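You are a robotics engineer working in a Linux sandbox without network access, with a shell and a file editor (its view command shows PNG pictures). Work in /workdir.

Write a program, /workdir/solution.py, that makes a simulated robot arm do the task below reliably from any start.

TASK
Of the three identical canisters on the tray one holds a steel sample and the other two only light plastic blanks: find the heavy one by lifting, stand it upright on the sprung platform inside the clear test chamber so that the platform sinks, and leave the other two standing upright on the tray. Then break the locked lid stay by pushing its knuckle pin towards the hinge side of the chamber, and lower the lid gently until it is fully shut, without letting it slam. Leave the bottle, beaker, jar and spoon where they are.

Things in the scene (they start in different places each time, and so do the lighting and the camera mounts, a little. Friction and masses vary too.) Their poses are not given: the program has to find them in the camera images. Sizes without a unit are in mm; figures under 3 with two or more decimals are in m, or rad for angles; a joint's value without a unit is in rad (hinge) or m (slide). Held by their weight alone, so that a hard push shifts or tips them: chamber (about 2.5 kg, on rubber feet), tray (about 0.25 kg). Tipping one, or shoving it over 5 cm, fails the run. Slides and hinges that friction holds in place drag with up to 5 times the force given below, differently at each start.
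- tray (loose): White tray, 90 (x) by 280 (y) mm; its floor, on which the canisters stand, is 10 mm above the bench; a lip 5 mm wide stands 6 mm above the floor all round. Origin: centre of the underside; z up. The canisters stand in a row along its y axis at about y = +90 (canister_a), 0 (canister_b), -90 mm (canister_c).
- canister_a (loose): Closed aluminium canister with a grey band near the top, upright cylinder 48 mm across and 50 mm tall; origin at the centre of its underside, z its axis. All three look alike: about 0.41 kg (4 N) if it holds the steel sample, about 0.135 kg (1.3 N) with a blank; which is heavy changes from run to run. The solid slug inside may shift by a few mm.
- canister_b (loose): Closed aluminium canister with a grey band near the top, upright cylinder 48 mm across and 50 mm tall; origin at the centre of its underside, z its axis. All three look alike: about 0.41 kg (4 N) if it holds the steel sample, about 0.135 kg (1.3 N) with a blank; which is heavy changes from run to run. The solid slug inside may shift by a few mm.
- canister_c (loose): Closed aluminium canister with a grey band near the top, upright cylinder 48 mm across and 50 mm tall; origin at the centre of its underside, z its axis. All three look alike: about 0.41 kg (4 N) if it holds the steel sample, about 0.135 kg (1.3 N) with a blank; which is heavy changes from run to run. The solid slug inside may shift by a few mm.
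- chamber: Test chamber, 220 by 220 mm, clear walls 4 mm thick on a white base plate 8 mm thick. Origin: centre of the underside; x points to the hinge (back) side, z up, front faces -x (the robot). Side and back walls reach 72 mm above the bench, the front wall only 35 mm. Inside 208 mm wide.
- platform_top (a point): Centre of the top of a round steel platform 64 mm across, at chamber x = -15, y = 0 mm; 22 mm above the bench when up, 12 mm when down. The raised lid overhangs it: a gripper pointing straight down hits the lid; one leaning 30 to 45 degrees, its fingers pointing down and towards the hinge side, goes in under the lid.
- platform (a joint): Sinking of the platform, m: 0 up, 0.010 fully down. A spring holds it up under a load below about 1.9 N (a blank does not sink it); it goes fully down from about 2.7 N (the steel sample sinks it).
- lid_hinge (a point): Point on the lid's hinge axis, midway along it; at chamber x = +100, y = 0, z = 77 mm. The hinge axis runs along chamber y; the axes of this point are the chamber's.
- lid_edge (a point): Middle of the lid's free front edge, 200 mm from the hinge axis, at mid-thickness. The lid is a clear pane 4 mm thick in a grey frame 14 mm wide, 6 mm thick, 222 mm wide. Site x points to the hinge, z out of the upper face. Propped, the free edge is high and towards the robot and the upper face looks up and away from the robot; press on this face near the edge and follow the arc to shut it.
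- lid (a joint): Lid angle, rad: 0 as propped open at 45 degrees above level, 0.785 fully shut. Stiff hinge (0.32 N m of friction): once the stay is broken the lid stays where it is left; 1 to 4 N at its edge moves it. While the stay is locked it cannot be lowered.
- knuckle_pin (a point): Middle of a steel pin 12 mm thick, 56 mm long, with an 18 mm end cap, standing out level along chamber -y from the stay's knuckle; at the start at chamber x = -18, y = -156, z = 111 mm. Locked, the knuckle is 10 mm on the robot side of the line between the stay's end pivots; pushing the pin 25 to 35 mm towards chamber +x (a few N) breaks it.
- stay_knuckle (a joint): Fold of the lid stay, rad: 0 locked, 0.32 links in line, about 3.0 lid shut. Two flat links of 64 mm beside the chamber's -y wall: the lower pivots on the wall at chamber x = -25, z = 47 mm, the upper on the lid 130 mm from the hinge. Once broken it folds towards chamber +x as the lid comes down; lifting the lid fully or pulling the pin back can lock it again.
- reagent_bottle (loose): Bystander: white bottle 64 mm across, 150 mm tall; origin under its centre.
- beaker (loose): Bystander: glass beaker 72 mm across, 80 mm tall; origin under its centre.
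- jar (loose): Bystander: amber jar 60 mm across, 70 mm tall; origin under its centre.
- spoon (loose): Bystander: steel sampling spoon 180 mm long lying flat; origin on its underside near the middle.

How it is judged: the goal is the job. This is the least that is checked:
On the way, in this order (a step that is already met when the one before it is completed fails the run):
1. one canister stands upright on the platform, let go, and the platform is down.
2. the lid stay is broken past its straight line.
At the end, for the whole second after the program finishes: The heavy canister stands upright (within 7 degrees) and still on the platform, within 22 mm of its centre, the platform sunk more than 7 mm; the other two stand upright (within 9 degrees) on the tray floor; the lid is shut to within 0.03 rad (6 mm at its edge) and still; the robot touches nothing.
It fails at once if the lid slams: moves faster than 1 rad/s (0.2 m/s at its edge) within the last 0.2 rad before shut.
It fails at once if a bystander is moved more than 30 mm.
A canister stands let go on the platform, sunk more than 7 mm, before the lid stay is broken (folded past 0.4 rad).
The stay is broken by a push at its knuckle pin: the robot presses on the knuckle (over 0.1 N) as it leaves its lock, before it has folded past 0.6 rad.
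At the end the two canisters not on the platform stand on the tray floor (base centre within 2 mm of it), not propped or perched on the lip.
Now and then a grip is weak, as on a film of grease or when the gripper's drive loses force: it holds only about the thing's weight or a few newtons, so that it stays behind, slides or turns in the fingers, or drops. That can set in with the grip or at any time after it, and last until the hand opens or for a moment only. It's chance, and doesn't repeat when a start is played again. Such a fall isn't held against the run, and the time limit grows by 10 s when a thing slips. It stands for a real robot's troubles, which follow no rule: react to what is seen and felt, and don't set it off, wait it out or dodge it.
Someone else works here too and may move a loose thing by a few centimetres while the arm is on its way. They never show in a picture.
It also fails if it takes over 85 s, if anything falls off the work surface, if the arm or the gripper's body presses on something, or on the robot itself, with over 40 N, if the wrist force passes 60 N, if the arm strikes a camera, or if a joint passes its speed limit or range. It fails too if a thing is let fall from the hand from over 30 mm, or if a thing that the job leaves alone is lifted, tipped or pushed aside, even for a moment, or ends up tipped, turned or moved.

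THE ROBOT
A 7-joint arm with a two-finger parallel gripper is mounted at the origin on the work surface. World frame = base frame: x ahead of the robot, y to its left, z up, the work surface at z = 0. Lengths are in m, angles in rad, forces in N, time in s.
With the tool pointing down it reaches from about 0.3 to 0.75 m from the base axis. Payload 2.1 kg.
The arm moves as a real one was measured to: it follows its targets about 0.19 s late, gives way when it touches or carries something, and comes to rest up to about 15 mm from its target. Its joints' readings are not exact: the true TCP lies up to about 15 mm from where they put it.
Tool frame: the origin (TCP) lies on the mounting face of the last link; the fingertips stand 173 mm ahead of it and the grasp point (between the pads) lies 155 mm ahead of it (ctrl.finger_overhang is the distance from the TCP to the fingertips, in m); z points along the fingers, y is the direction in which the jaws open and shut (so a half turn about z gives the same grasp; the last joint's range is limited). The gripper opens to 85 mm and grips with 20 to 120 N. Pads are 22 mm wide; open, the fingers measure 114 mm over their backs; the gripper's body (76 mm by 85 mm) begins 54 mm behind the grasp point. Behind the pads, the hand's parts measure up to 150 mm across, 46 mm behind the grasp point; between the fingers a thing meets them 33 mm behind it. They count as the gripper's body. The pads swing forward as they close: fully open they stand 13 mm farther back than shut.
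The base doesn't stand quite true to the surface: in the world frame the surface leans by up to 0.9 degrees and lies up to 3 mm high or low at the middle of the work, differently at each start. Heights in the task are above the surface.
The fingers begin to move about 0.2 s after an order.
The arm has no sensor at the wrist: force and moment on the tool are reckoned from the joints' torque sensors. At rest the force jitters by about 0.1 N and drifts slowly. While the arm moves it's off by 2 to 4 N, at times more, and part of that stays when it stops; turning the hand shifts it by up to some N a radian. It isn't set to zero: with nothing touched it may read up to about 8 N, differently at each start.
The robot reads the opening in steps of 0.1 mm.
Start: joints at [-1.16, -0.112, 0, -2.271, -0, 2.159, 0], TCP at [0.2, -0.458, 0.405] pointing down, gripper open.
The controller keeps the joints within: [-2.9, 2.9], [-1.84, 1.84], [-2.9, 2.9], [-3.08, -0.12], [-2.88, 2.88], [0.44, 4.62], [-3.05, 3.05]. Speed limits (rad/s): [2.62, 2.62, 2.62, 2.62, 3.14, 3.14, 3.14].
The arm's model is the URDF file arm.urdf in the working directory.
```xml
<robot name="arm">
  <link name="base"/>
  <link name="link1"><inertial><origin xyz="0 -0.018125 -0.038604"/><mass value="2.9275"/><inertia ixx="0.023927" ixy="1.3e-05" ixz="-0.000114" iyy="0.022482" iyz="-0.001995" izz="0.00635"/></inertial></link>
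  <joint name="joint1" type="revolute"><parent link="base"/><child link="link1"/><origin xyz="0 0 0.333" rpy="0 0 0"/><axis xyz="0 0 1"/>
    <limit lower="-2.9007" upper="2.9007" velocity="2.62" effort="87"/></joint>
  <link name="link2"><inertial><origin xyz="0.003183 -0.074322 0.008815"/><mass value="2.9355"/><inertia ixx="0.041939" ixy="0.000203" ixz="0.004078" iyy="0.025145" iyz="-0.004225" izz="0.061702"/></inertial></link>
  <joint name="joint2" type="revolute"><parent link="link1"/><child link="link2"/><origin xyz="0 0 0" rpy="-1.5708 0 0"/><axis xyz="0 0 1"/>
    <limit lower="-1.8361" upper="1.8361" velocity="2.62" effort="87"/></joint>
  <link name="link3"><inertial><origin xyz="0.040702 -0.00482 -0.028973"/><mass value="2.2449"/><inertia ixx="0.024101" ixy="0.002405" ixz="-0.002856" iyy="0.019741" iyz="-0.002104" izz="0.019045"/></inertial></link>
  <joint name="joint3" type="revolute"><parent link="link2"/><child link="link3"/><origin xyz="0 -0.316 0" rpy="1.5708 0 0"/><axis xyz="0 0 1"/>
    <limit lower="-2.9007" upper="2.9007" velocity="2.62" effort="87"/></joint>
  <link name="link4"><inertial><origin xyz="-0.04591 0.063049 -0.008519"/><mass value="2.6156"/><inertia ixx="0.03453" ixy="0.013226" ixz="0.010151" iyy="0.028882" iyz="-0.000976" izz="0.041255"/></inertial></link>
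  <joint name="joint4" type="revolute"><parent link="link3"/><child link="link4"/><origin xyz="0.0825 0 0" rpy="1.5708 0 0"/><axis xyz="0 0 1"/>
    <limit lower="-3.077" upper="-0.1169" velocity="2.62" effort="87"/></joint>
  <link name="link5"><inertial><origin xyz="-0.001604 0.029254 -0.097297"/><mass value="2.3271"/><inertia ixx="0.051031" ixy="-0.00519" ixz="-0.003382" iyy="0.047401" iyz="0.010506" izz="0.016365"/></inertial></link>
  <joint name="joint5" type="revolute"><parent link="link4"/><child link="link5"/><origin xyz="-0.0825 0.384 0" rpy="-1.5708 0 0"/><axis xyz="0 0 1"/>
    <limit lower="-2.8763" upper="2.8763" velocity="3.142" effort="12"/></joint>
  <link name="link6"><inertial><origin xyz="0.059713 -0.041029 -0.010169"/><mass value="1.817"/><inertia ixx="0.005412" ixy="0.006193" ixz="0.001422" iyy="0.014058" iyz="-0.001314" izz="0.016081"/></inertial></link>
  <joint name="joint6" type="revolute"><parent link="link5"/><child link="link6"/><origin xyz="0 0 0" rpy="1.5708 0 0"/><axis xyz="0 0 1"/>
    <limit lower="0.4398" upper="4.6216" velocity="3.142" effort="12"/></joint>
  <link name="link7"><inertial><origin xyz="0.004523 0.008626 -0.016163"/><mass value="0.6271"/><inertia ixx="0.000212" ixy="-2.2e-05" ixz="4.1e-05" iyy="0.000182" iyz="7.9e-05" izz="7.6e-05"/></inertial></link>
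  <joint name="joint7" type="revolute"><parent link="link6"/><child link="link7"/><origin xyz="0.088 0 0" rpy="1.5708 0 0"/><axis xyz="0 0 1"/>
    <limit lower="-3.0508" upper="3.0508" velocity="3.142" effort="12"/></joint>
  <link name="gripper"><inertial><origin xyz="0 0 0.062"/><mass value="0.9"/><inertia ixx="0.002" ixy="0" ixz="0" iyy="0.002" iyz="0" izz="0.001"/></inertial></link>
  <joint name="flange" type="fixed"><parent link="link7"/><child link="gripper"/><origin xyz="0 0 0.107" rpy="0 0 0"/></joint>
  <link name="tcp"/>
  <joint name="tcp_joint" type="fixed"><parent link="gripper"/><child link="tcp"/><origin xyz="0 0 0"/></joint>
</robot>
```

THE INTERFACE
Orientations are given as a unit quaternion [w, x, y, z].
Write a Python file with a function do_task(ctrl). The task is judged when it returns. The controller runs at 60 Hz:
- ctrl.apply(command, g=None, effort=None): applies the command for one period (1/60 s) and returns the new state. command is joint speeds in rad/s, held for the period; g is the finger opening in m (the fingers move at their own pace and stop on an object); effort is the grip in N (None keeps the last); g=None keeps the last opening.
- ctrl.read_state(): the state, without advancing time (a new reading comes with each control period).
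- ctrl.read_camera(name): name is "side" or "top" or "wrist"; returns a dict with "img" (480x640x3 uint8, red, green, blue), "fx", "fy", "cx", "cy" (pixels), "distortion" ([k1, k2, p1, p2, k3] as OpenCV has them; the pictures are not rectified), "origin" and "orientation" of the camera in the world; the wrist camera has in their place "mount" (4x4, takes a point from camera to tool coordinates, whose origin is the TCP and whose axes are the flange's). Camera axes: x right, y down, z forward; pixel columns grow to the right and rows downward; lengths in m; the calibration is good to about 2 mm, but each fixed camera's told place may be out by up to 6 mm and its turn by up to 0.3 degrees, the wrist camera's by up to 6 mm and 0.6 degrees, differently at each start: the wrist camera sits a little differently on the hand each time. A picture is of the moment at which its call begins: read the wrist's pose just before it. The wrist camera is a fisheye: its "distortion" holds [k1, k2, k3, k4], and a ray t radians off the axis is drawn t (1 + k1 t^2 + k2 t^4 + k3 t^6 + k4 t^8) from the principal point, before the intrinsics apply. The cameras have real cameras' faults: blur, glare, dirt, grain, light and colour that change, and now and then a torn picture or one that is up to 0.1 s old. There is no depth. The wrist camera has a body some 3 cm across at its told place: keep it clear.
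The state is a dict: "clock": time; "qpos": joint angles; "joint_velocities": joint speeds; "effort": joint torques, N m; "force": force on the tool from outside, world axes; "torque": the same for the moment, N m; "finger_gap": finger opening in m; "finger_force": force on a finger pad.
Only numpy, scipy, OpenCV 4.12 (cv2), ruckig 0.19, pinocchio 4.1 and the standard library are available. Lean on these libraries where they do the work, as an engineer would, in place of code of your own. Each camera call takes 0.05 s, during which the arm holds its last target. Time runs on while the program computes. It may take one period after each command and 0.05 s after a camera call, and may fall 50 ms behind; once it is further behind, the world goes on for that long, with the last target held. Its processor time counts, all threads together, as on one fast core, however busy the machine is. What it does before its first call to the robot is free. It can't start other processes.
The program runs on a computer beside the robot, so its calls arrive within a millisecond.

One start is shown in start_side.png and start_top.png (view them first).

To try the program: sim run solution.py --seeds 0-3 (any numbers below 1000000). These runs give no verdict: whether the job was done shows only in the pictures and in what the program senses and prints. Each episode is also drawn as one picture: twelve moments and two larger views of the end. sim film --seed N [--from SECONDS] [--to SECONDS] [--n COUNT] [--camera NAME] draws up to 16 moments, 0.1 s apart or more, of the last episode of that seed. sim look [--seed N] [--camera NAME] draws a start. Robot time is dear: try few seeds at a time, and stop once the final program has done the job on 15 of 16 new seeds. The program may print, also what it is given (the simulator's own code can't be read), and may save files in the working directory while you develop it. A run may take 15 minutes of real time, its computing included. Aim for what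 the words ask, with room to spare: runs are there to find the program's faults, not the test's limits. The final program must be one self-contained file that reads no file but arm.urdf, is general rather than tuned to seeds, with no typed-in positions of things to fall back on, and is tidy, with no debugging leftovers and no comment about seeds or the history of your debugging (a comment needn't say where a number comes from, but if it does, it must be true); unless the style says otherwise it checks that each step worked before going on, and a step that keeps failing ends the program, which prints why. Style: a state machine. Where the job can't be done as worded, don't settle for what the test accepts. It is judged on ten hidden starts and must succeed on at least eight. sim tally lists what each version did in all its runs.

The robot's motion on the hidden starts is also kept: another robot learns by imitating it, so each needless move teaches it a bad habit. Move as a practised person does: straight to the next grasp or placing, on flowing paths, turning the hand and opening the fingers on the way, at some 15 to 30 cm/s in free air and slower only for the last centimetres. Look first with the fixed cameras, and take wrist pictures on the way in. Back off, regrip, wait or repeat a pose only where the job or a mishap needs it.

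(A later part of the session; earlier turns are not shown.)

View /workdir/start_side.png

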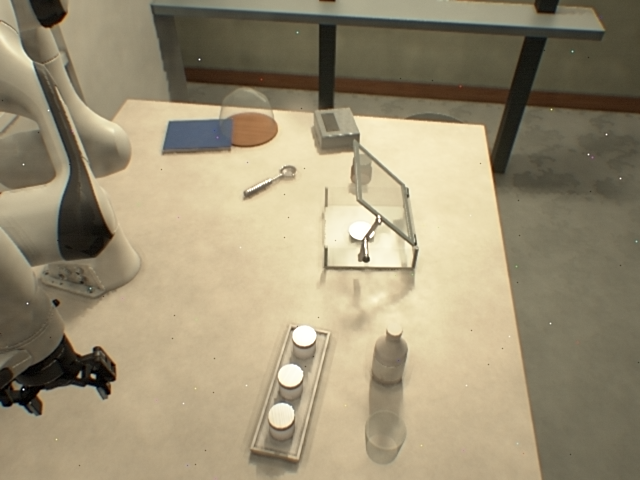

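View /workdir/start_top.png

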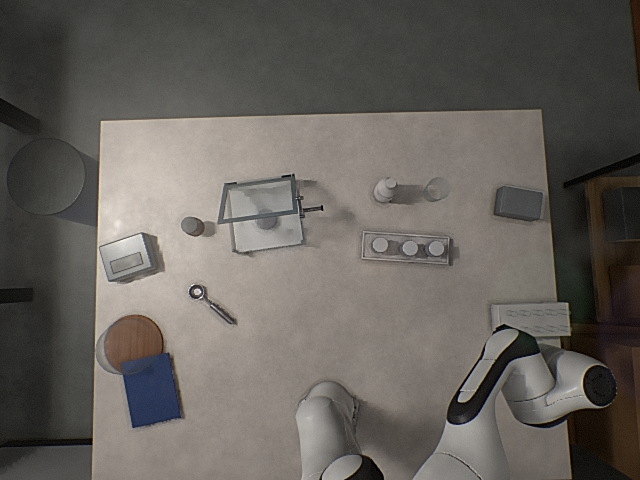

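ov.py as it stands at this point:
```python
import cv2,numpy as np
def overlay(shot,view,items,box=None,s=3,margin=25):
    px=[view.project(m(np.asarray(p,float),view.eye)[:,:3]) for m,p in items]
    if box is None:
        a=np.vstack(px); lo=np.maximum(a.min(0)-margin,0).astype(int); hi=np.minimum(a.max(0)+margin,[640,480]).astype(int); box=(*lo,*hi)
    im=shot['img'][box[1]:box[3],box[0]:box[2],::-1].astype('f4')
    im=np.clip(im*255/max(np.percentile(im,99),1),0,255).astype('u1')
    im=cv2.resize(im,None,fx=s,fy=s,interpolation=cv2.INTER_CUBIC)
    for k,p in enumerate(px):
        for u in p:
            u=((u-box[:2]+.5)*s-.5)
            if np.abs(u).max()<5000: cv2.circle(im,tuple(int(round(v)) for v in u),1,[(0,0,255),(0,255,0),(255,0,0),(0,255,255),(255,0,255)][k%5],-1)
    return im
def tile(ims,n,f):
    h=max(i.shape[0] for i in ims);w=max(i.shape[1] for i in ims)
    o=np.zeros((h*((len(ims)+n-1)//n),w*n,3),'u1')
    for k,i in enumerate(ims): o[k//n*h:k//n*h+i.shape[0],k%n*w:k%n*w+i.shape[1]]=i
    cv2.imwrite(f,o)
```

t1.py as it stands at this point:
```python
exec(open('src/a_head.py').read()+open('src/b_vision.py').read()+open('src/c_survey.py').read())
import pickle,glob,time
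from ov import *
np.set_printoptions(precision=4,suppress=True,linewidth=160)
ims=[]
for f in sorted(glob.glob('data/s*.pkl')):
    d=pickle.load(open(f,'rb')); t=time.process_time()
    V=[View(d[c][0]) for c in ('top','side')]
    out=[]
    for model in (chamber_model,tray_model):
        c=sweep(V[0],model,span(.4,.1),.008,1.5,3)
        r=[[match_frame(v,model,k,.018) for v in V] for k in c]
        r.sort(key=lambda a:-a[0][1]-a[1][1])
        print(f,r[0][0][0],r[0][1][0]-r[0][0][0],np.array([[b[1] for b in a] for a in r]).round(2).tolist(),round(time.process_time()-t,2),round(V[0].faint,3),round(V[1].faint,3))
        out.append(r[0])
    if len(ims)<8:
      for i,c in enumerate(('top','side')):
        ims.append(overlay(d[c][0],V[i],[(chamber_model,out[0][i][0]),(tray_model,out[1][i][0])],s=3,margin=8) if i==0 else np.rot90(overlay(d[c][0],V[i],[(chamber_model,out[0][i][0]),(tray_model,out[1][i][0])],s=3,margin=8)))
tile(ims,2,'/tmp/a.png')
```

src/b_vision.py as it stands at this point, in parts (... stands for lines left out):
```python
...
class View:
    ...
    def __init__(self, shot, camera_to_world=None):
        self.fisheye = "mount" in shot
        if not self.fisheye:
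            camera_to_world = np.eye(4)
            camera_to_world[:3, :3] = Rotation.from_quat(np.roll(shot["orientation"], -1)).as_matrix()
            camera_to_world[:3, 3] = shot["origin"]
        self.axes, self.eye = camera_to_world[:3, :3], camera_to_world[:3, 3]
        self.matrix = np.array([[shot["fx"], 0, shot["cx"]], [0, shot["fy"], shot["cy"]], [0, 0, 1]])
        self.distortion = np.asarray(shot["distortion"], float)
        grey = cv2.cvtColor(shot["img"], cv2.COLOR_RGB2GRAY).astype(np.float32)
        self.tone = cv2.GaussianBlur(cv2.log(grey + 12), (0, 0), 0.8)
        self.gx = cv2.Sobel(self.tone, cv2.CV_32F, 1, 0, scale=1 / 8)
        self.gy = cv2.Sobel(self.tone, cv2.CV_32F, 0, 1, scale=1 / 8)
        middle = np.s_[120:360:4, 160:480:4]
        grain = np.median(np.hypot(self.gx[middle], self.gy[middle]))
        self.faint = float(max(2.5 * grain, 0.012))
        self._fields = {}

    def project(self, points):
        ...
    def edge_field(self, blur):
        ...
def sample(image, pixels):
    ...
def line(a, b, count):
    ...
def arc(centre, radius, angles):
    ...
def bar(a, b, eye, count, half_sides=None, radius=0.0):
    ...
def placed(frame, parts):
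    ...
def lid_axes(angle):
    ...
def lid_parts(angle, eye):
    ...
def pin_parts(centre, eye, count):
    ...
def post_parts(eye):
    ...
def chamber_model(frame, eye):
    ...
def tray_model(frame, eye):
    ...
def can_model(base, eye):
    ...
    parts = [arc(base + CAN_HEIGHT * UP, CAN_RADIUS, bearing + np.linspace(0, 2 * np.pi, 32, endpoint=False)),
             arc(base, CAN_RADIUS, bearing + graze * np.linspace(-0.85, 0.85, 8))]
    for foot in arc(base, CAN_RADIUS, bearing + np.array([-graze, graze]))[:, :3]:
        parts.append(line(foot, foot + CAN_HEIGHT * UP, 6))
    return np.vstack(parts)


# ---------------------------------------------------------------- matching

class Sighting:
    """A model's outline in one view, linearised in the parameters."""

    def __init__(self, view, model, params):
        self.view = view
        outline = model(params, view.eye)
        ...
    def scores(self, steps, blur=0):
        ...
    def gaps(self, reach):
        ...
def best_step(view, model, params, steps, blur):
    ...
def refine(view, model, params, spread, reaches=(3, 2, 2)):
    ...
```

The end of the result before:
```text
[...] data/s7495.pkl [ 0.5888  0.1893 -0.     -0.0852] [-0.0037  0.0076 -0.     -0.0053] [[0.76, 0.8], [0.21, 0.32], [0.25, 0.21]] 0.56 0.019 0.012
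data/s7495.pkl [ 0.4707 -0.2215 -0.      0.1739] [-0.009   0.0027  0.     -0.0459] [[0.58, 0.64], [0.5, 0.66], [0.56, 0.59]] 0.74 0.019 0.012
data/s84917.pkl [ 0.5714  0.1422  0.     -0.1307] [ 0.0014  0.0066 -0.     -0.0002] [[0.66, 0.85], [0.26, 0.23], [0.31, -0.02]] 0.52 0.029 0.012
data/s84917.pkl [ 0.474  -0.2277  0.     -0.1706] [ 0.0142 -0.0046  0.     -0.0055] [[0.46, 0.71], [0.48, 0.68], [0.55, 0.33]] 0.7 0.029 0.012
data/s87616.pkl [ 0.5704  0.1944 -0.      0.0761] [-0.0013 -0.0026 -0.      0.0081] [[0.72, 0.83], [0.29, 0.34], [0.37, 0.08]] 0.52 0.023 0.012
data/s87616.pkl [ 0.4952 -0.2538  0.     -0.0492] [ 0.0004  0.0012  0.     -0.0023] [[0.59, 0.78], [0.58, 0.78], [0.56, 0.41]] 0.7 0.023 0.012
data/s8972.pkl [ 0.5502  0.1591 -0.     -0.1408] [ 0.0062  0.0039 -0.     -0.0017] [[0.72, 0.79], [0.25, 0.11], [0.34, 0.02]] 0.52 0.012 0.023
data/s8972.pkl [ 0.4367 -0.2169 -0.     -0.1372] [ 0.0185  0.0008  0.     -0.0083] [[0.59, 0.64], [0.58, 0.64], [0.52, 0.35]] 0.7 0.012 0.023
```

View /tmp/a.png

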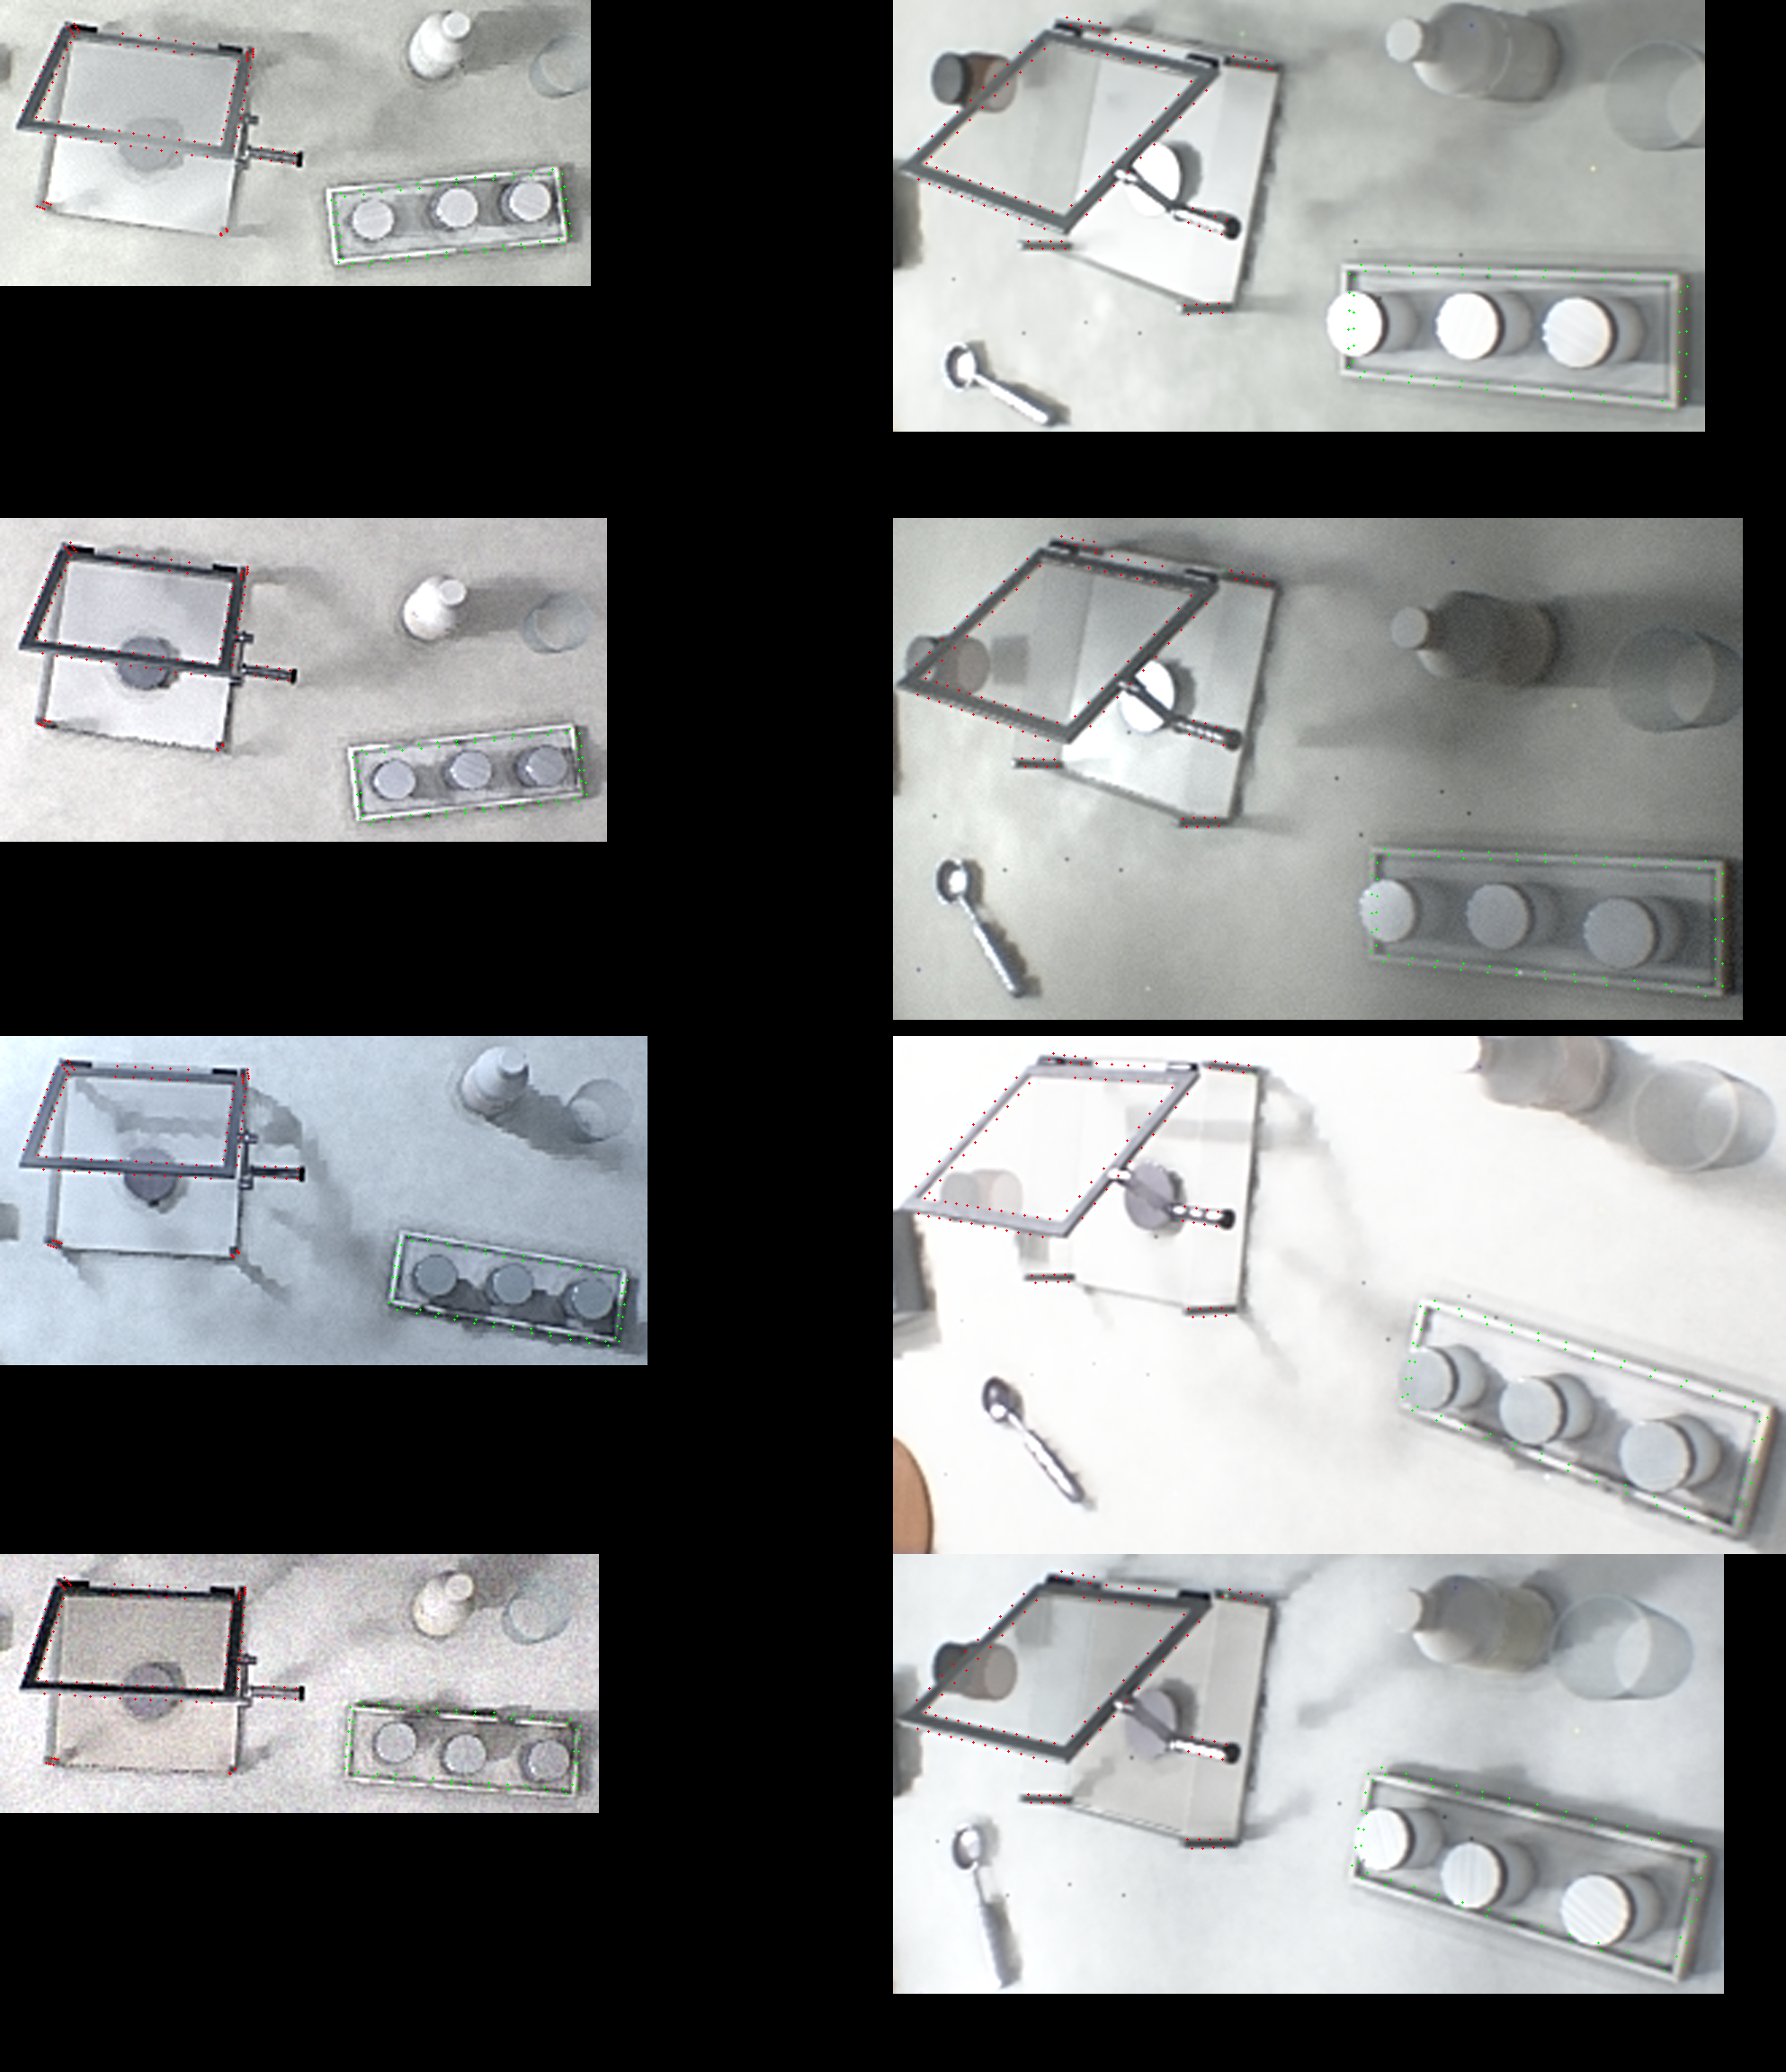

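```bash
cd /workdir; python3 - <<'E'
s=open('src/b_vision.py').read()
s=s.replace('''# ---------------------------------------------------------------- matching
''','''def pads_model(shift, _eye):
    """Silhouette of the fully open finger pads in the tool frame, shifted by (x, y, z)."""
    x, inner, outer, tip = 0.011, 0.0427, 0.0497, 0.1604
    parts = []
    for s in (-1, 1):
        parts += [line([x, s * inner, tip - 0.024], [x, s * inner, tip], 8),
                  line([-x, s * inner, tip], [x, s * inner, tip], 8),
                  line([-x, s * inner, tip], [-x, s * outer, tip], 4),
                  line([-x, s * outer, tip - 0.014], [-x, s * outer, tip], 4)]
    return placed(np.r_[shift, 0.0], parts)


# ---------------------------------------------------------------- matching
''')
open('src/b_vision.py','w').write(s)
E
cat >> src/c_survey.py <<'E'
def match_cans(view, tray, count):
    """The best non-overlapping upright canisters on the tray, as (base, score), along the tray's y."""
    centre = to_world(tray, TRAY_FLOOR * UP)
    found = []
    for y in span(1.5 * CAN_PITCH, CAN_PITCH / 2):
        start = centre + y * rot_z(tray[3])[:, 1]
        base, _ = best_step(view, can_model, start, grid(span(0.036, 0.002), span(0.026, 0.002), [0.0]), 0)
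        found.append(refine(view, can_model, base, [0.01, 0.01, 1e-4], (2,)))
    kept = []
    for base, score in sorted(found, key=lambda match: -match[1]):
        if all(np.linalg.norm(base - other) > 1.8 * CAN_RADIUS for other, _ in kept):
            kept.append((base, score))
    return kept[:count]


def match_pads(shot):
    """How far the pads seem shifted, which is how far the wrist camera sits the other way."""
    view = View(shot, shot["mount"])
    shift, _ = best_step(view, pads_model, np.zeros(3), grid(*[span(0.008, 0.001)] * 3), 0)
    return refine(view, pads_model, shift, [0.004] * 3, (2, 2))


E
cat > t2.py <<'E'
exec(open('src/a_head.py').read()+open('src/b_vision.py').read()+open('src/c_survey.py').read())
import pickle,glob,time
from ov import *
np.set_printoptions(precision=1,suppress=True,linewidth=160)
ims=[];S=[]
for f in sorted(glob.glob('data/s*.pkl')):
    d=pickle.load(open(f,'rb'))
    V=[View(d[c][0]) for c in ('top','side')]
    c=sweep(V[0],tray_model,span(.4,.1),.008,1.5,3)
    r=max([[match_frame(v,tray_model,k,.018) for v in V] for k in c],key=lambda a:a[0][1]+a[1][1])
    for v,(tr,_) in zip(V,r):
        t=time.process_time();m=match_cans(v,tr,4)
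        print(f,[(to_local(r[0][0],b)[:2]*1e3,round(s,2)) for b,s in sorted(m[:3],key=lambda a:a[0][1])+m[3:]],time.process_time()-t)
    p=[match_pads(k) for k in d['wrist']]
    print('   pads',[(a*1e3,round(b,2)) for a,b in p]);S.append(p[0][0])
    ims.append(overlay(d['wrist'][0],View(d['wrist'][0],d['wrist'][0]['mount']),[(pads_model,p[0][0])],box=(260,250,420,310),s=6))
print(np.mean(S,0)*1e3,np.std(S,0)*1e3)
tile(ims,2,'/tmp/a.png')
E
OMP_NUM_THREADS=1 python3 t2.py | sed 's/array//g'
```

View /tmp/a.png

```text
data/s0.pkl [(([  3.4, -83.6]), 0.68), (([6.9, 0.1]), 0.71), (([ 1.5, 98.4]), 0.63), (([   3.6, -159.2]), 0.27)] 0.015267736999999948
data/s0.pkl [(([  1.8, -86.4]), 0.79), (([ 2.2, -0.6]), 0.81), (([-0.5, 98.8]), 0.78), (([ 3.7, 49.6]), 0.58)] 0.011640373999999953
   pads [(([ 5.2, -0.9, -5.4]), 0.8), (([ 5.2, -0.9, -5.4]), 0.8), (([ 5. , -1. , -5.6]), 0.79)]
data/s18052.pkl [(([  5.2, -80.4]), 0.65), (([4.3, 9.2]), 0.6), (([ 7.6, 99.6]), 0.69)] 0.011503514000000048
data/s18052.pkl [(([ -1.6, -78.9]), 0.67), (([ 2.8, 11.3]), 0.76), (([  0.2, 105.1]), 0.7), (([ 1.5, 57.9]), 0.41)] 0.011322093000000089
   pads [(([ 5.1,  4.9, -1.1]), 0.8), (([ 5.1,  4.9, -1.1]), 0.8), (([ 5.1,  4.9, -1.2]), 0.8)]
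data/s28006.pkl [(([  6.5, -89.1]), 0.68), (([7.8, 4.2]), 0.73), (([ 2.8, 94. ]), 0.8), (([ -24.1, -121.7]), 0.3)] 0.011863053999999984
data/s28006.pkl [(([  7.4, -93.6]), 0.66), (([7. , 1.3]), 0.67), (([ 1.3, 91.8]), 0.57)] 0.011708943999999999
   pads [(([-2.8, -0.4, -0.7]), 0.78), (([-2.9, -0.4, -0.6]), 0.78), (([-2.8, -0.4, -0.8]), 0.78)]
data/s31558.pkl [(([ -7.9, -91.4]), 0.6), (([-8.3,  8.2]), 0.6), (([-1.8, 89.5]), 0.63), (([22.1, 48.8]), 0.34)] 0.011865383999999812
data/s31558.pkl [(([ -6., -85.]), 0.81), (([-6.8, 12.2]), 0.75), (([ 0.5, 94.1]), 0.68)] 0.011514383000000183
   pads [(([ 1.3, -0.7, -8. ]), 0.77), (([ 1.4, -0.7, -7.7]), 0.79), (([ 1.2, -0.6, -8. ]), 0.77)]
data/s47156.pkl [(([  8. , -80.8]), 0.59), (([-2.1,  5.3]), 0.65), (([-0.9, 92.1]), 0.71), (([  15.6, -158.7]), 0.36)] 0.011252213000000122
data/s47156.pkl [(([ 11.1, -88.8]), 0.7), (([ 1.2, -0.2]), 0.74), (([ 2.6, 87.1]), 0.74)] 0.011363612999999884
   pads [(([0.4, 0.9, 1. ]), 0.78), (([0.3, 0.9, 0.9]), 0.78), (([0.4, 0.9, 0.9]), 0.78)]
data/s50886.pkl [(([  6.4, -82.4]), 0.63), (([2., 9.]), 0.67), (([ 2.9, 95.7]), 0.61), (([ 26.4, -31.4]), 0.4)] 0.012332473999999927
data/s50886.pkl [(([ -4.2, -80.4]), 0.62), (([-8.8, 10.4]), 0.67), (([-8.6, 96.5]), 0.52), (([-15.8, -35.5]), 0.41)] 0.011858544000000082
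   pads [(([ 1.1, -1.2, -5.2]), 0.81), (([ 1.2, -1.2, -5.3]), 0.82), (([ 1.3, -1.3, -5.1]), 0.81)]
data/s66065.pkl [(([  5.9, -82. ]), 0.62), (([2.2, 6.4]), 0.69), (([ 0.4, 90.2]), 0.67)] 0.011208823000000034
data/s66065.pkl [(([ 12.1, -83.9]), 0.67), (([8.8, 3.9]), 0.77), (([ 7.2, 89.2]), 0.79), (([ 41.2, 134.3]), 0.24)] 0.010782443000000086
   pads [(([ 0.7,  0.9, -6.2]), 0.82), (([ 0.7,  0.9, -6.2]), 0.82), (([ 0.7,  0.9, -6.2]), 0.82)]
data/s68436.pkl [(([  0.6, -84.8]), 0.65), (([3.7, 8.8]), 0.7), (([ 7.6, 89.9]), 0.63), (([-13.5, 140.4]), 0.34)] 0.010790792000000327
data/s68436.pkl [(([  6.8, -95.4]), 0.65), (([10.9, -1.9]), 0.66), (([13.9, 80. ]), 0.49), (([ 31.6, 122.8]), 0.09)] 0.010591452999999973
   pads [(([ 4. ,  5.4, -4.6]), 0.82), (([ 4. ,  5.4, -4.6]), 0.81), (([ 4. ,  5.4, -4.4]), 0.81)]
data/s7495.pkl [(([-12.1, -77.9]), 0.55), (([-10.3,   5.3]), 0.6), (([-4. , 98.3]), 0.74)] 0.011208342999999843
data/s7495.pkl [(([-11.2, -80.6]), 0.79), (([-16.2,   6.9]), 0.84), (([-5.8, 97.3]), 0.71), (([-6.3, 52. ]), 0.46)] 0.011060893000000238
   pads [(([ 1.4,  2.8, -5.2]), 0.82), (([ 1.4,  2.8, -5.2]), 0.82), (([ 1.4,  2.8, -5.2]), 0.82)]
data/s84917.pkl [(([  6.6, -85.6]), 0.56), (([1.4, 4.5]), 0.6), (([-1.6, 94.9]), 0.6), (([  10.4, -161.2]), 0.34)] 0.010663182000000049
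data/s84917.pkl [(([ 13.8, -84.8]), 0.69), (([9. , 5.4]), 0.78), (([ 7.8, 95.5]), 0.78), (([ 20.5, -40.6]), 0.33)] 0.01018647099999992
   pads [(([ 5.9,  0.2, -3.1]), 0.83), (([ 5.8,  0.2, -3.1]), 0.83), (([ 5.8,  0.3, -3.2]), 0.83)]
data/s87616.pkl [(([ -9.2, -87.8]), 0.54), (([-9.1,  0.3]), 0.61), (([-12.2,  98.4]), 0.66), (([ 27.1, 127.2]), 0.35)] 0.011361883000000184
data/s87616.pkl [(([ -8.4, -87.5]), 0.84), (([-8.9, -1.7]), 0.77), (([-9.1, 90.5]), 0.76)] 0.011412953000000226
   pads [(([ 2.6,  3.2, -5.1]), 0.81), (([ 2.6,  3.2, -5.2]), 0.81), (([ 2.6,  3.2, -5.2]), 0.81)]
data/s8972.pkl [(([  8.6, -85.4]), 0.66), (([9.8, 3. ]), 0.56), (([ 7.2, 96.2]), 0.66), (([  -3.4, -159.5]), 0.36)] 0.011670572999999962
data/s8972.pkl [(([ 14.1, -85.5]), 0.7), (([14.7,  2.1]), 0.72), (([17.5, 98.4]), 0.43)] 0.01105963199999982
   pads [(([ 6. , -0.5, -2.6]), 0.82), (([ 6.2, -0.4, -2.5]), 0.82), (([ 6.1, -0.5, -2.4]), 0.82)]
[ 2.6  1.2 -3.9] [2.6 2.2 2.5]
```

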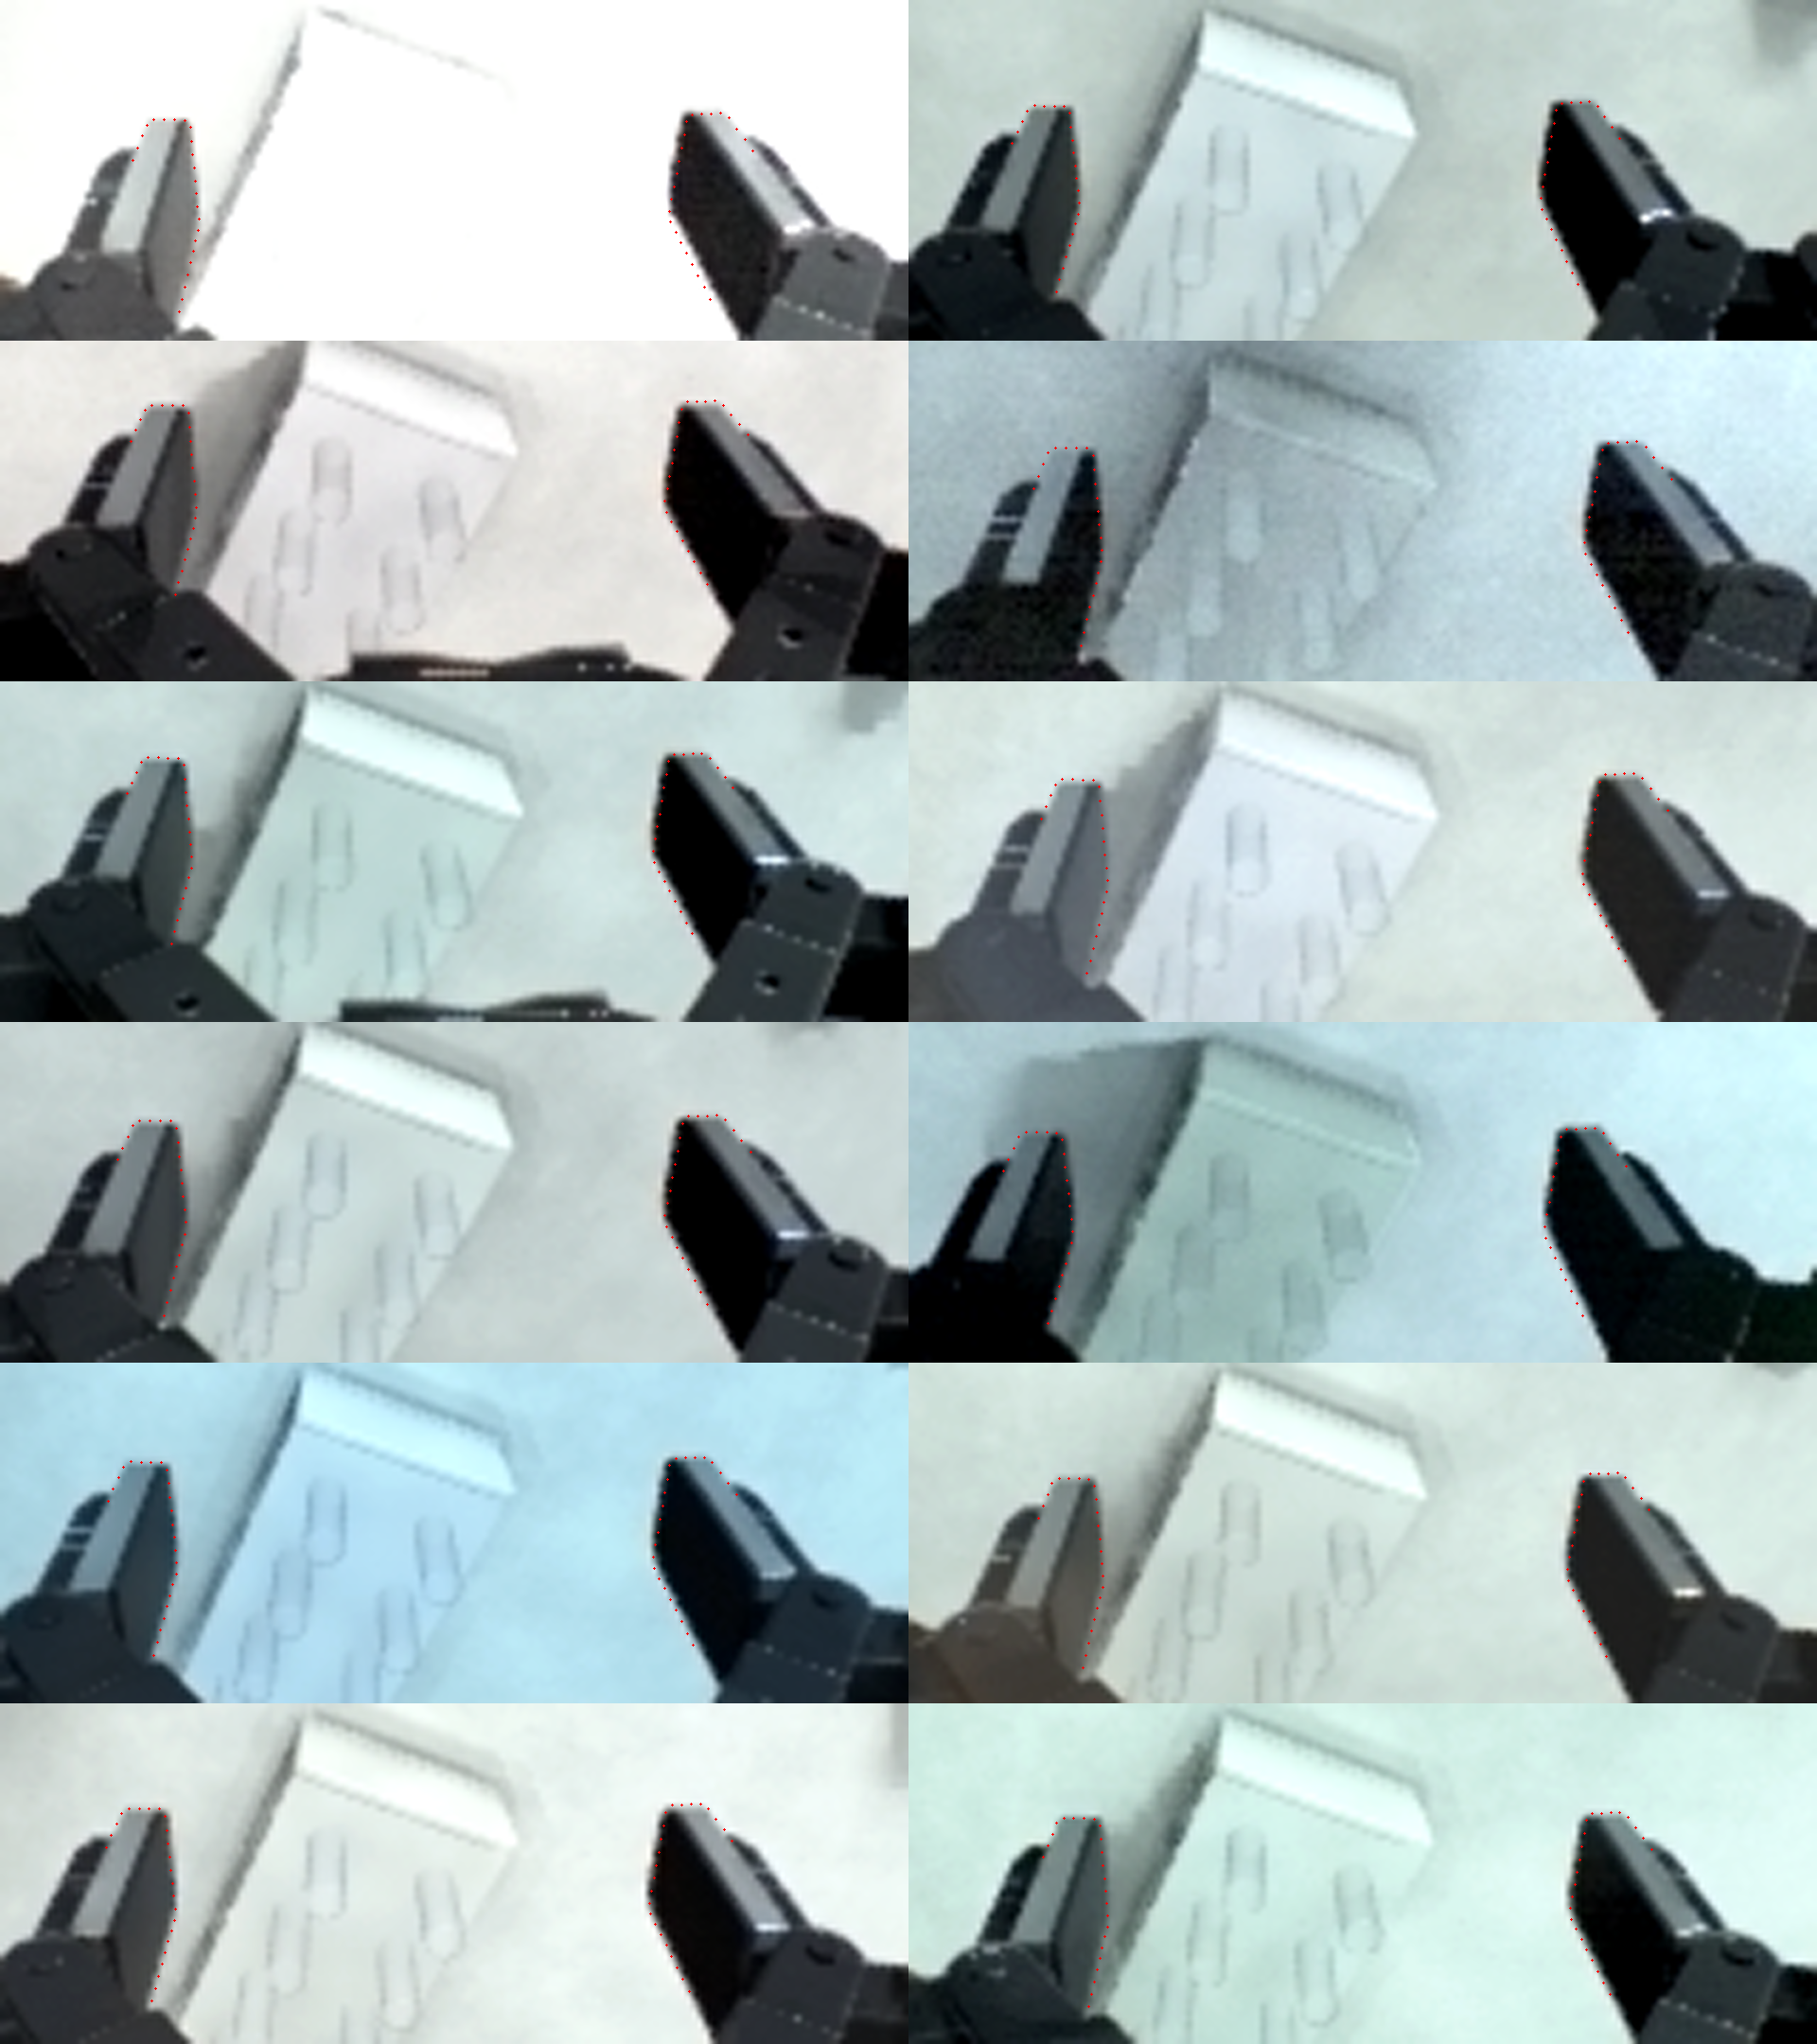

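```bash
cd /workdir; python3 - <<'E'
s=open('src/b_vision.py').read()
a=s.index("        self.tone = cv2.Gauss"); b=s.index("        middle =")
s=s[:a]+'''        grey = cv2.GaussianBlur(grey, (0, 0), 0.8)
        level = 8 * (cv2.blur(grey, (15, 15)) + 12)
        self.gx = cv2.Sobel(grey, cv2.CV_32F, 1, 0) / level
        self.gy = cv2.Sobel(grey, cv2.CV_32F, 0, 1) / level
'''+s[b:]
open('src/b_vision.py','w').write(s)
E
OMP_NUM_THREADS=1 python3 t2.py | sed 's/array//g' | grep -v data
cat > src/d_arm.py <<'E'
# ---------------------------------------------------------------- the arm
# A pose is (x, y, z, yaw, lean): the grasp point, the bearing of the fingers
# and their angle from straight down. The jaws always open level.

GRASP_POINT = 0.155


def hand_axes(yaw, lean):
    return Rotation.from_euler("ZYX", [yaw, -lean, np.pi]).as_matrix()


class Kinematics:
    def __init__(self):
        self.model = pin.buildModelFromUrdf("arm.urdf")
        tcp = self.model.frames[self.model.getFrameId("tcp")]
        ahead = tcp.placement * pin.SE3(np.eye(3), GRASP_POINT * UP)
        self.grasp = self.model.addFrame(pin.Frame("grasp", tcp.parentJoint, ahead, pin.FrameType.OP_FRAME))
        self.data = self.model.createData()

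    def hand(self, q):
        pin.framesForwardKinematics(self.model, self.data, q)
        return self.data.oMf[self.grasp].copy()

    def jacobian(self, q):
        return pin.computeFrameJacobian(self.model, self.data, q, self.grasp, pin.LOCAL_WORLD_ALIGNED)

    def towards(self, q, pose):
        """One damped step from q to the pose; the spare freedom keeps the elbow up and the forearm unrolled."""
        hand, jacobian = self.hand(q), self.jacobian(q)
        error = np.r_[pose[:3] - hand.translation, pin.log3(hand_axes(*pose[3:]) @ hand.rotation.T)]
        inverse = jacobian.T @ np.linalg.inv(jacobian @ jacobian.T + 1e-4 * np.eye(6))
        relax = -DT * np.array([0, 0, 1.5, 0, 1.5, 0, 0]) * q
        return q + inverse @ (error - jacobian @ relax) + relax
E
cat > t3.py <<'E'
exec(open('src/a_head.py').read()+open('src/d_arm.py').read())
np.set_printoptions(precision=2,suppress=True,linewidth=160)
K=Kinematics(); q0=np.array([-1.16, -0.112, 0, -2.271, -0, 2.159, 0]); p0=np.r_[K.hand(q0).translation,-1.16,0]; print(p0,K.hand(q0).rotation-hand_axes(-1.16,0))
for lean in (.61,.7):
 for p in ([.44,-.13,.045,-.3],[.44,-.13,.045,0],[.44,-.13,.045,-.55],[.44,-.33,.045,-.6],[.44,-.33,.045,-.35],[.5,-.23,.045,-.4],[.37,-.05,.1,-.1],[.55,.2,.045,-.15],[.55,.2,.045,.1],[.6,.14,.045,-.15],[.55,0,.11,.3]):
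    p=np.r_[p,lean];q=q0.copy();mx=0
    for s in np.r_[np.linspace(0,1,120),np.ones(60)]:
        n=K.towards(q,p0+(p-p0)*s);mx=max(mx,np.abs(n-q).max()*60);q=n
    J=K.jacobian(q);K.hand(q)
    print(p,q,round(mx,2),np.linalg.svd(J)[1][-1].round(3),K.data.oMi[6].translation,J[2])
E
python3 t3.py
```

```text
   pads [(([ 5.2, -1. , -5.5]), 0.81), (([ 5.2, -1. , -5.5]), 0.81), (([ 5.2, -0.9, -5.5]), 0.81)]
   pads [(([ 5.3,  4.8, -0.8]), 0.83), (([ 5.3,  4.9, -0.9]), 0.82), (([ 5.3,  4.9, -0.9]), 0.83)]
   pads [(([-2.7, -0.3, -0.4]), 0.8), (([-2.7, -0.3, -0.4]), 0.8), (([-2.7, -0.3, -0.5]), 0.79)]
   pads [(([ 1.2, -0.8, -7.9]), 0.78), (([ 1.3, -0.8, -7.7]), 0.8), (([ 1.3, -0.8, -7.9]), 0.79)]
   pads [(([0.4, 0.9, 1.1]), 0.8), (([0.5, 1. , 1.2]), 0.8), (([0.4, 0.9, 1.2]), 0.8)]
   pads [(([ 1.2, -1.3, -4.9]), 0.82), (([ 1.2, -1.3, -4.9]), 0.82), (([ 1.3, -1.3, -4.9]), 0.82)]
   pads [(([ 0.9,  1. , -6. ]), 0.84), (([ 0.9,  1. , -5.9]), 0.84), (([ 0.9,  1. , -6. ]), 0.84)]
   pads [(([ 3.9,  5.1, -4. ]), 0.83), (([ 3.9,  5.1, -4. ]), 0.82), (([ 3.9,  5.1, -3.9]), 0.83)]
   pads [(([ 1.5,  2.7, -4.8]), 0.84), (([ 1.6,  2.6, -4.7]), 0.84), (([ 1.6,  2.6, -4.7]), 0.84)]
   pads [(([ 5.9,  0.2, -2.9]), 0.84), (([ 5.9,  0.2, -2.9]), 0.84), (([ 5.9,  0.2, -2.9]), 0.84)]
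   pads [(([ 3. ,  3.2, -4.7]), 0.83), (([ 3. ,  3.2, -4.7]), 0.83), (([ 3. ,  3.2, -4.8]), 0.83)]
   pads [(([ 6.3, -0.5, -2. ]), 0.83), (([ 6.2, -0.4, -2. ]), 0.83), (([ 6.3, -0.5, -1.9]), 0.84)]
[ 2.7  1.2 -3.6] [2.6 2.2 2.5]
[ 0.2  -0.46  0.25 -1.16  0.  ] [[ 0.  0.  0.]
 [ 0. -0.  0.]
 [-0. -0.  0.]]
[ 0.44 -0.13  0.04 -0.3   0.61] [-0.28  0.36  0.   -2.87  0.02  3.84  0.  ] 1.8 0.164 [ 0.23 -0.06  0.21] [-0.   -0.46 -0.    0.27  0.    0.22 -0.  ]
[ 0.44 -0.13  0.04  0.    0.61] [ 0.34  0.22 -0.56 -2.58  2.39  2.82 -2.52] 9.0 0.133 [ 0.35 -0.08  0.3 ] [-0.   -0.37 -0.06  0.31 -0.   -0.05 -0.  ]
[ 0.44 -0.13  0.04 -0.55  0.61] [-2.19 -0.83  1.93 -2.81 -0.62  3.87  1.27] 5.2 0.123 [ 0.25 -0.11  0.24] [-0.    0.15 -0.32  0.19  0.13  0.12 -0.  ]
[ 0.44 -0.33  0.04 -0.6   0.61] [-0.73  0.44  0.06 -2.61 -0.04  3.65 -0.04] 0.81 0.16 [ 0.26 -0.2   0.21] [-0.   -0.55  0.02  0.34 -0.    0.22 -0.  ]
[ 0.44 -0.33  0.04 -0.35  0.61] [-1.43  0.55  0.72 -2.59  0.13  3.58 -0.67] 4.03 0.145 [ 0.26 -0.21  0.22] [-0.   -0.39  0.2   0.32 -0.07  0.19  0.  ]
[ 0.5  -0.23  0.04 -0.4   0.61] [-0.46  0.44  0.01 -2.6  -0.06  3.66  0.  ] 1.79 0.16 [ 0.3  -0.14  0.21] [-0.   -0.55  0.01  0.34  0.    0.22  0.  ]
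[ 0.37 -0.05  0.1  -0.1   0.61] [-0.09 -0.01 -0.1  -3.18 -0.08  3.77 -0.01] 1.23 0.101 [ 0.15 -0.03  0.26] [-0.   -0.37  0.    0.3  -0.    0.22  0.  ]
[ 0.55  0.2   0.04 -0.15  0.61] [-1.84 -0.68  2.22 -2.43 -0.47  3.38  1.26] 4.21 0.155 [0.37 0.14 0.24] [ 0.    0.34 -0.3   0.32  0.08  0.12  0.  ]
[0.55 0.2  0.04 0.1  0.61] [-1.9  -0.76  2.15 -2.4  -0.81  3.63  1.34] 5.76 0.131 [0.39 0.1  0.25] [ 0.    0.37 -0.31  0.3   0.11  0.11  0.  ]
[ 0.6   0.14  0.04 -0.15  0.61] [-0.03  0.49  0.21 -2.14 -1.86  2.87  2.07] 7.1 0.113 [0.47 0.08 0.28] [ 0.   -0.6   0.07  0.39  0.01  0.    0.  ]
[0.55 0.   0.11 0.3  0.61] [ 0.21  0.19 -0.12 -2.39  1.86  3.   -2.02] 4.53 0.078 [0.41 0.04 0.35] [-0.   -0.54 -0.02  0.41 -0.03  0.01  0.  ]
[ 0.44 -0.13  0.04 -0.3   0.7 ] [-0.28  0.45  0.01 -2.87  0.02  4.03  0.  ] 1.58 0.166 [ 0.21 -0.06  0.19] [-0.   -0.46 -0.    0.25  0.    0.24 -0.  ]
[ 0.44 -0.13  0.04  0.    0.7 ] [ 1.51 -1.06 -1.92 -2.82  0.53  4.01 -1.43] 6.44 0.134 [ 0.26 -0.04  0.24] [-0.    0.1   0.39  0.11 -0.16  0.09 -0.  ]
[ 0.44 -0.13  0.04 -0.55  0.7 ] [-2.11 -1.04  1.94 -2.83 -0.51  4.03  1.38] 5.78 0.133 [ 0.24 -0.11  0.23] [-0.    0.12 -0.38  0.11  0.16  0.1   0.  ]
[ 0.44 -0.33  0.04 -0.6   0.7 ] [-0.74  0.5   0.07 -2.62 -0.04  3.82 -0.05] 0.91 0.18 [ 0.25 -0.19  0.19] [-0.   -0.55  0.03  0.33 -0.01  0.24  0.  ]
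[ 0.44 -0.33  0.04 -0.35  0.7 ] [-0.33  0.36 -0.29 -2.34  2.37  2.8  -2.52] 5.08 0.139 [ 0.35 -0.24  0.29] [-0.   -0.52 -0.06  0.36  0.   -0.07  0.  ]
[ 0.5  -0.23  0.04 -0.4   0.7 ] [-0.45  0.5  -0.   -2.62 -0.06  3.82  0.  ] 4.01 0.181 [ 0.28 -0.14  0.19] [-0.   -0.55  0.01  0.33  0.    0.24  0.  ]
[ 0.37 -0.05  0.1  -0.1   0.7 ] [-0.11  0.13 -0.07 -3.19 -0.08  4.01 -0.01] 1.45 0.099 [ 0.14 -0.03  0.24] [-0.   -0.37 -0.    0.25 -0.    0.24  0.  ]
[ 0.55  0.2   0.04 -0.15  0.7 ] [-1.69 -0.85  2.09 -2.45 -0.51  3.5   1.44] 3.69 0.178 [0.36 0.14 0.24] [ 0.    0.27 -0.39  0.26  0.11  0.09 -0.  ]
[0.55 0.2  0.04 0.1  0.7 ] [-1.74 -1.    1.99 -2.42 -0.72  3.82  1.47] 5.1 0.16 [0.38 0.1  0.24] [ 0.    0.29 -0.43  0.22  0.15  0.08  0.  ]
[ 0.6   0.14  0.04 -0.15  0.7 ] [-1.93 -0.88  2.11 -2.34 -0.65  3.58  1.45] 5.15 0.157 [0.41 0.08 0.24] [ 0.    0.34 -0.4   0.28  0.12  0.09  0.  ]
[0.55 0.   0.11 0.3  0.7 ] [ 1.93 -0.62 -1.89 -2.63  0.58  3.6  -1.15] 7.37 0.125 [0.34 0.02 0.29] [-0.    0.19  0.3   0.33 -0.11  0.14  0.  ]
```

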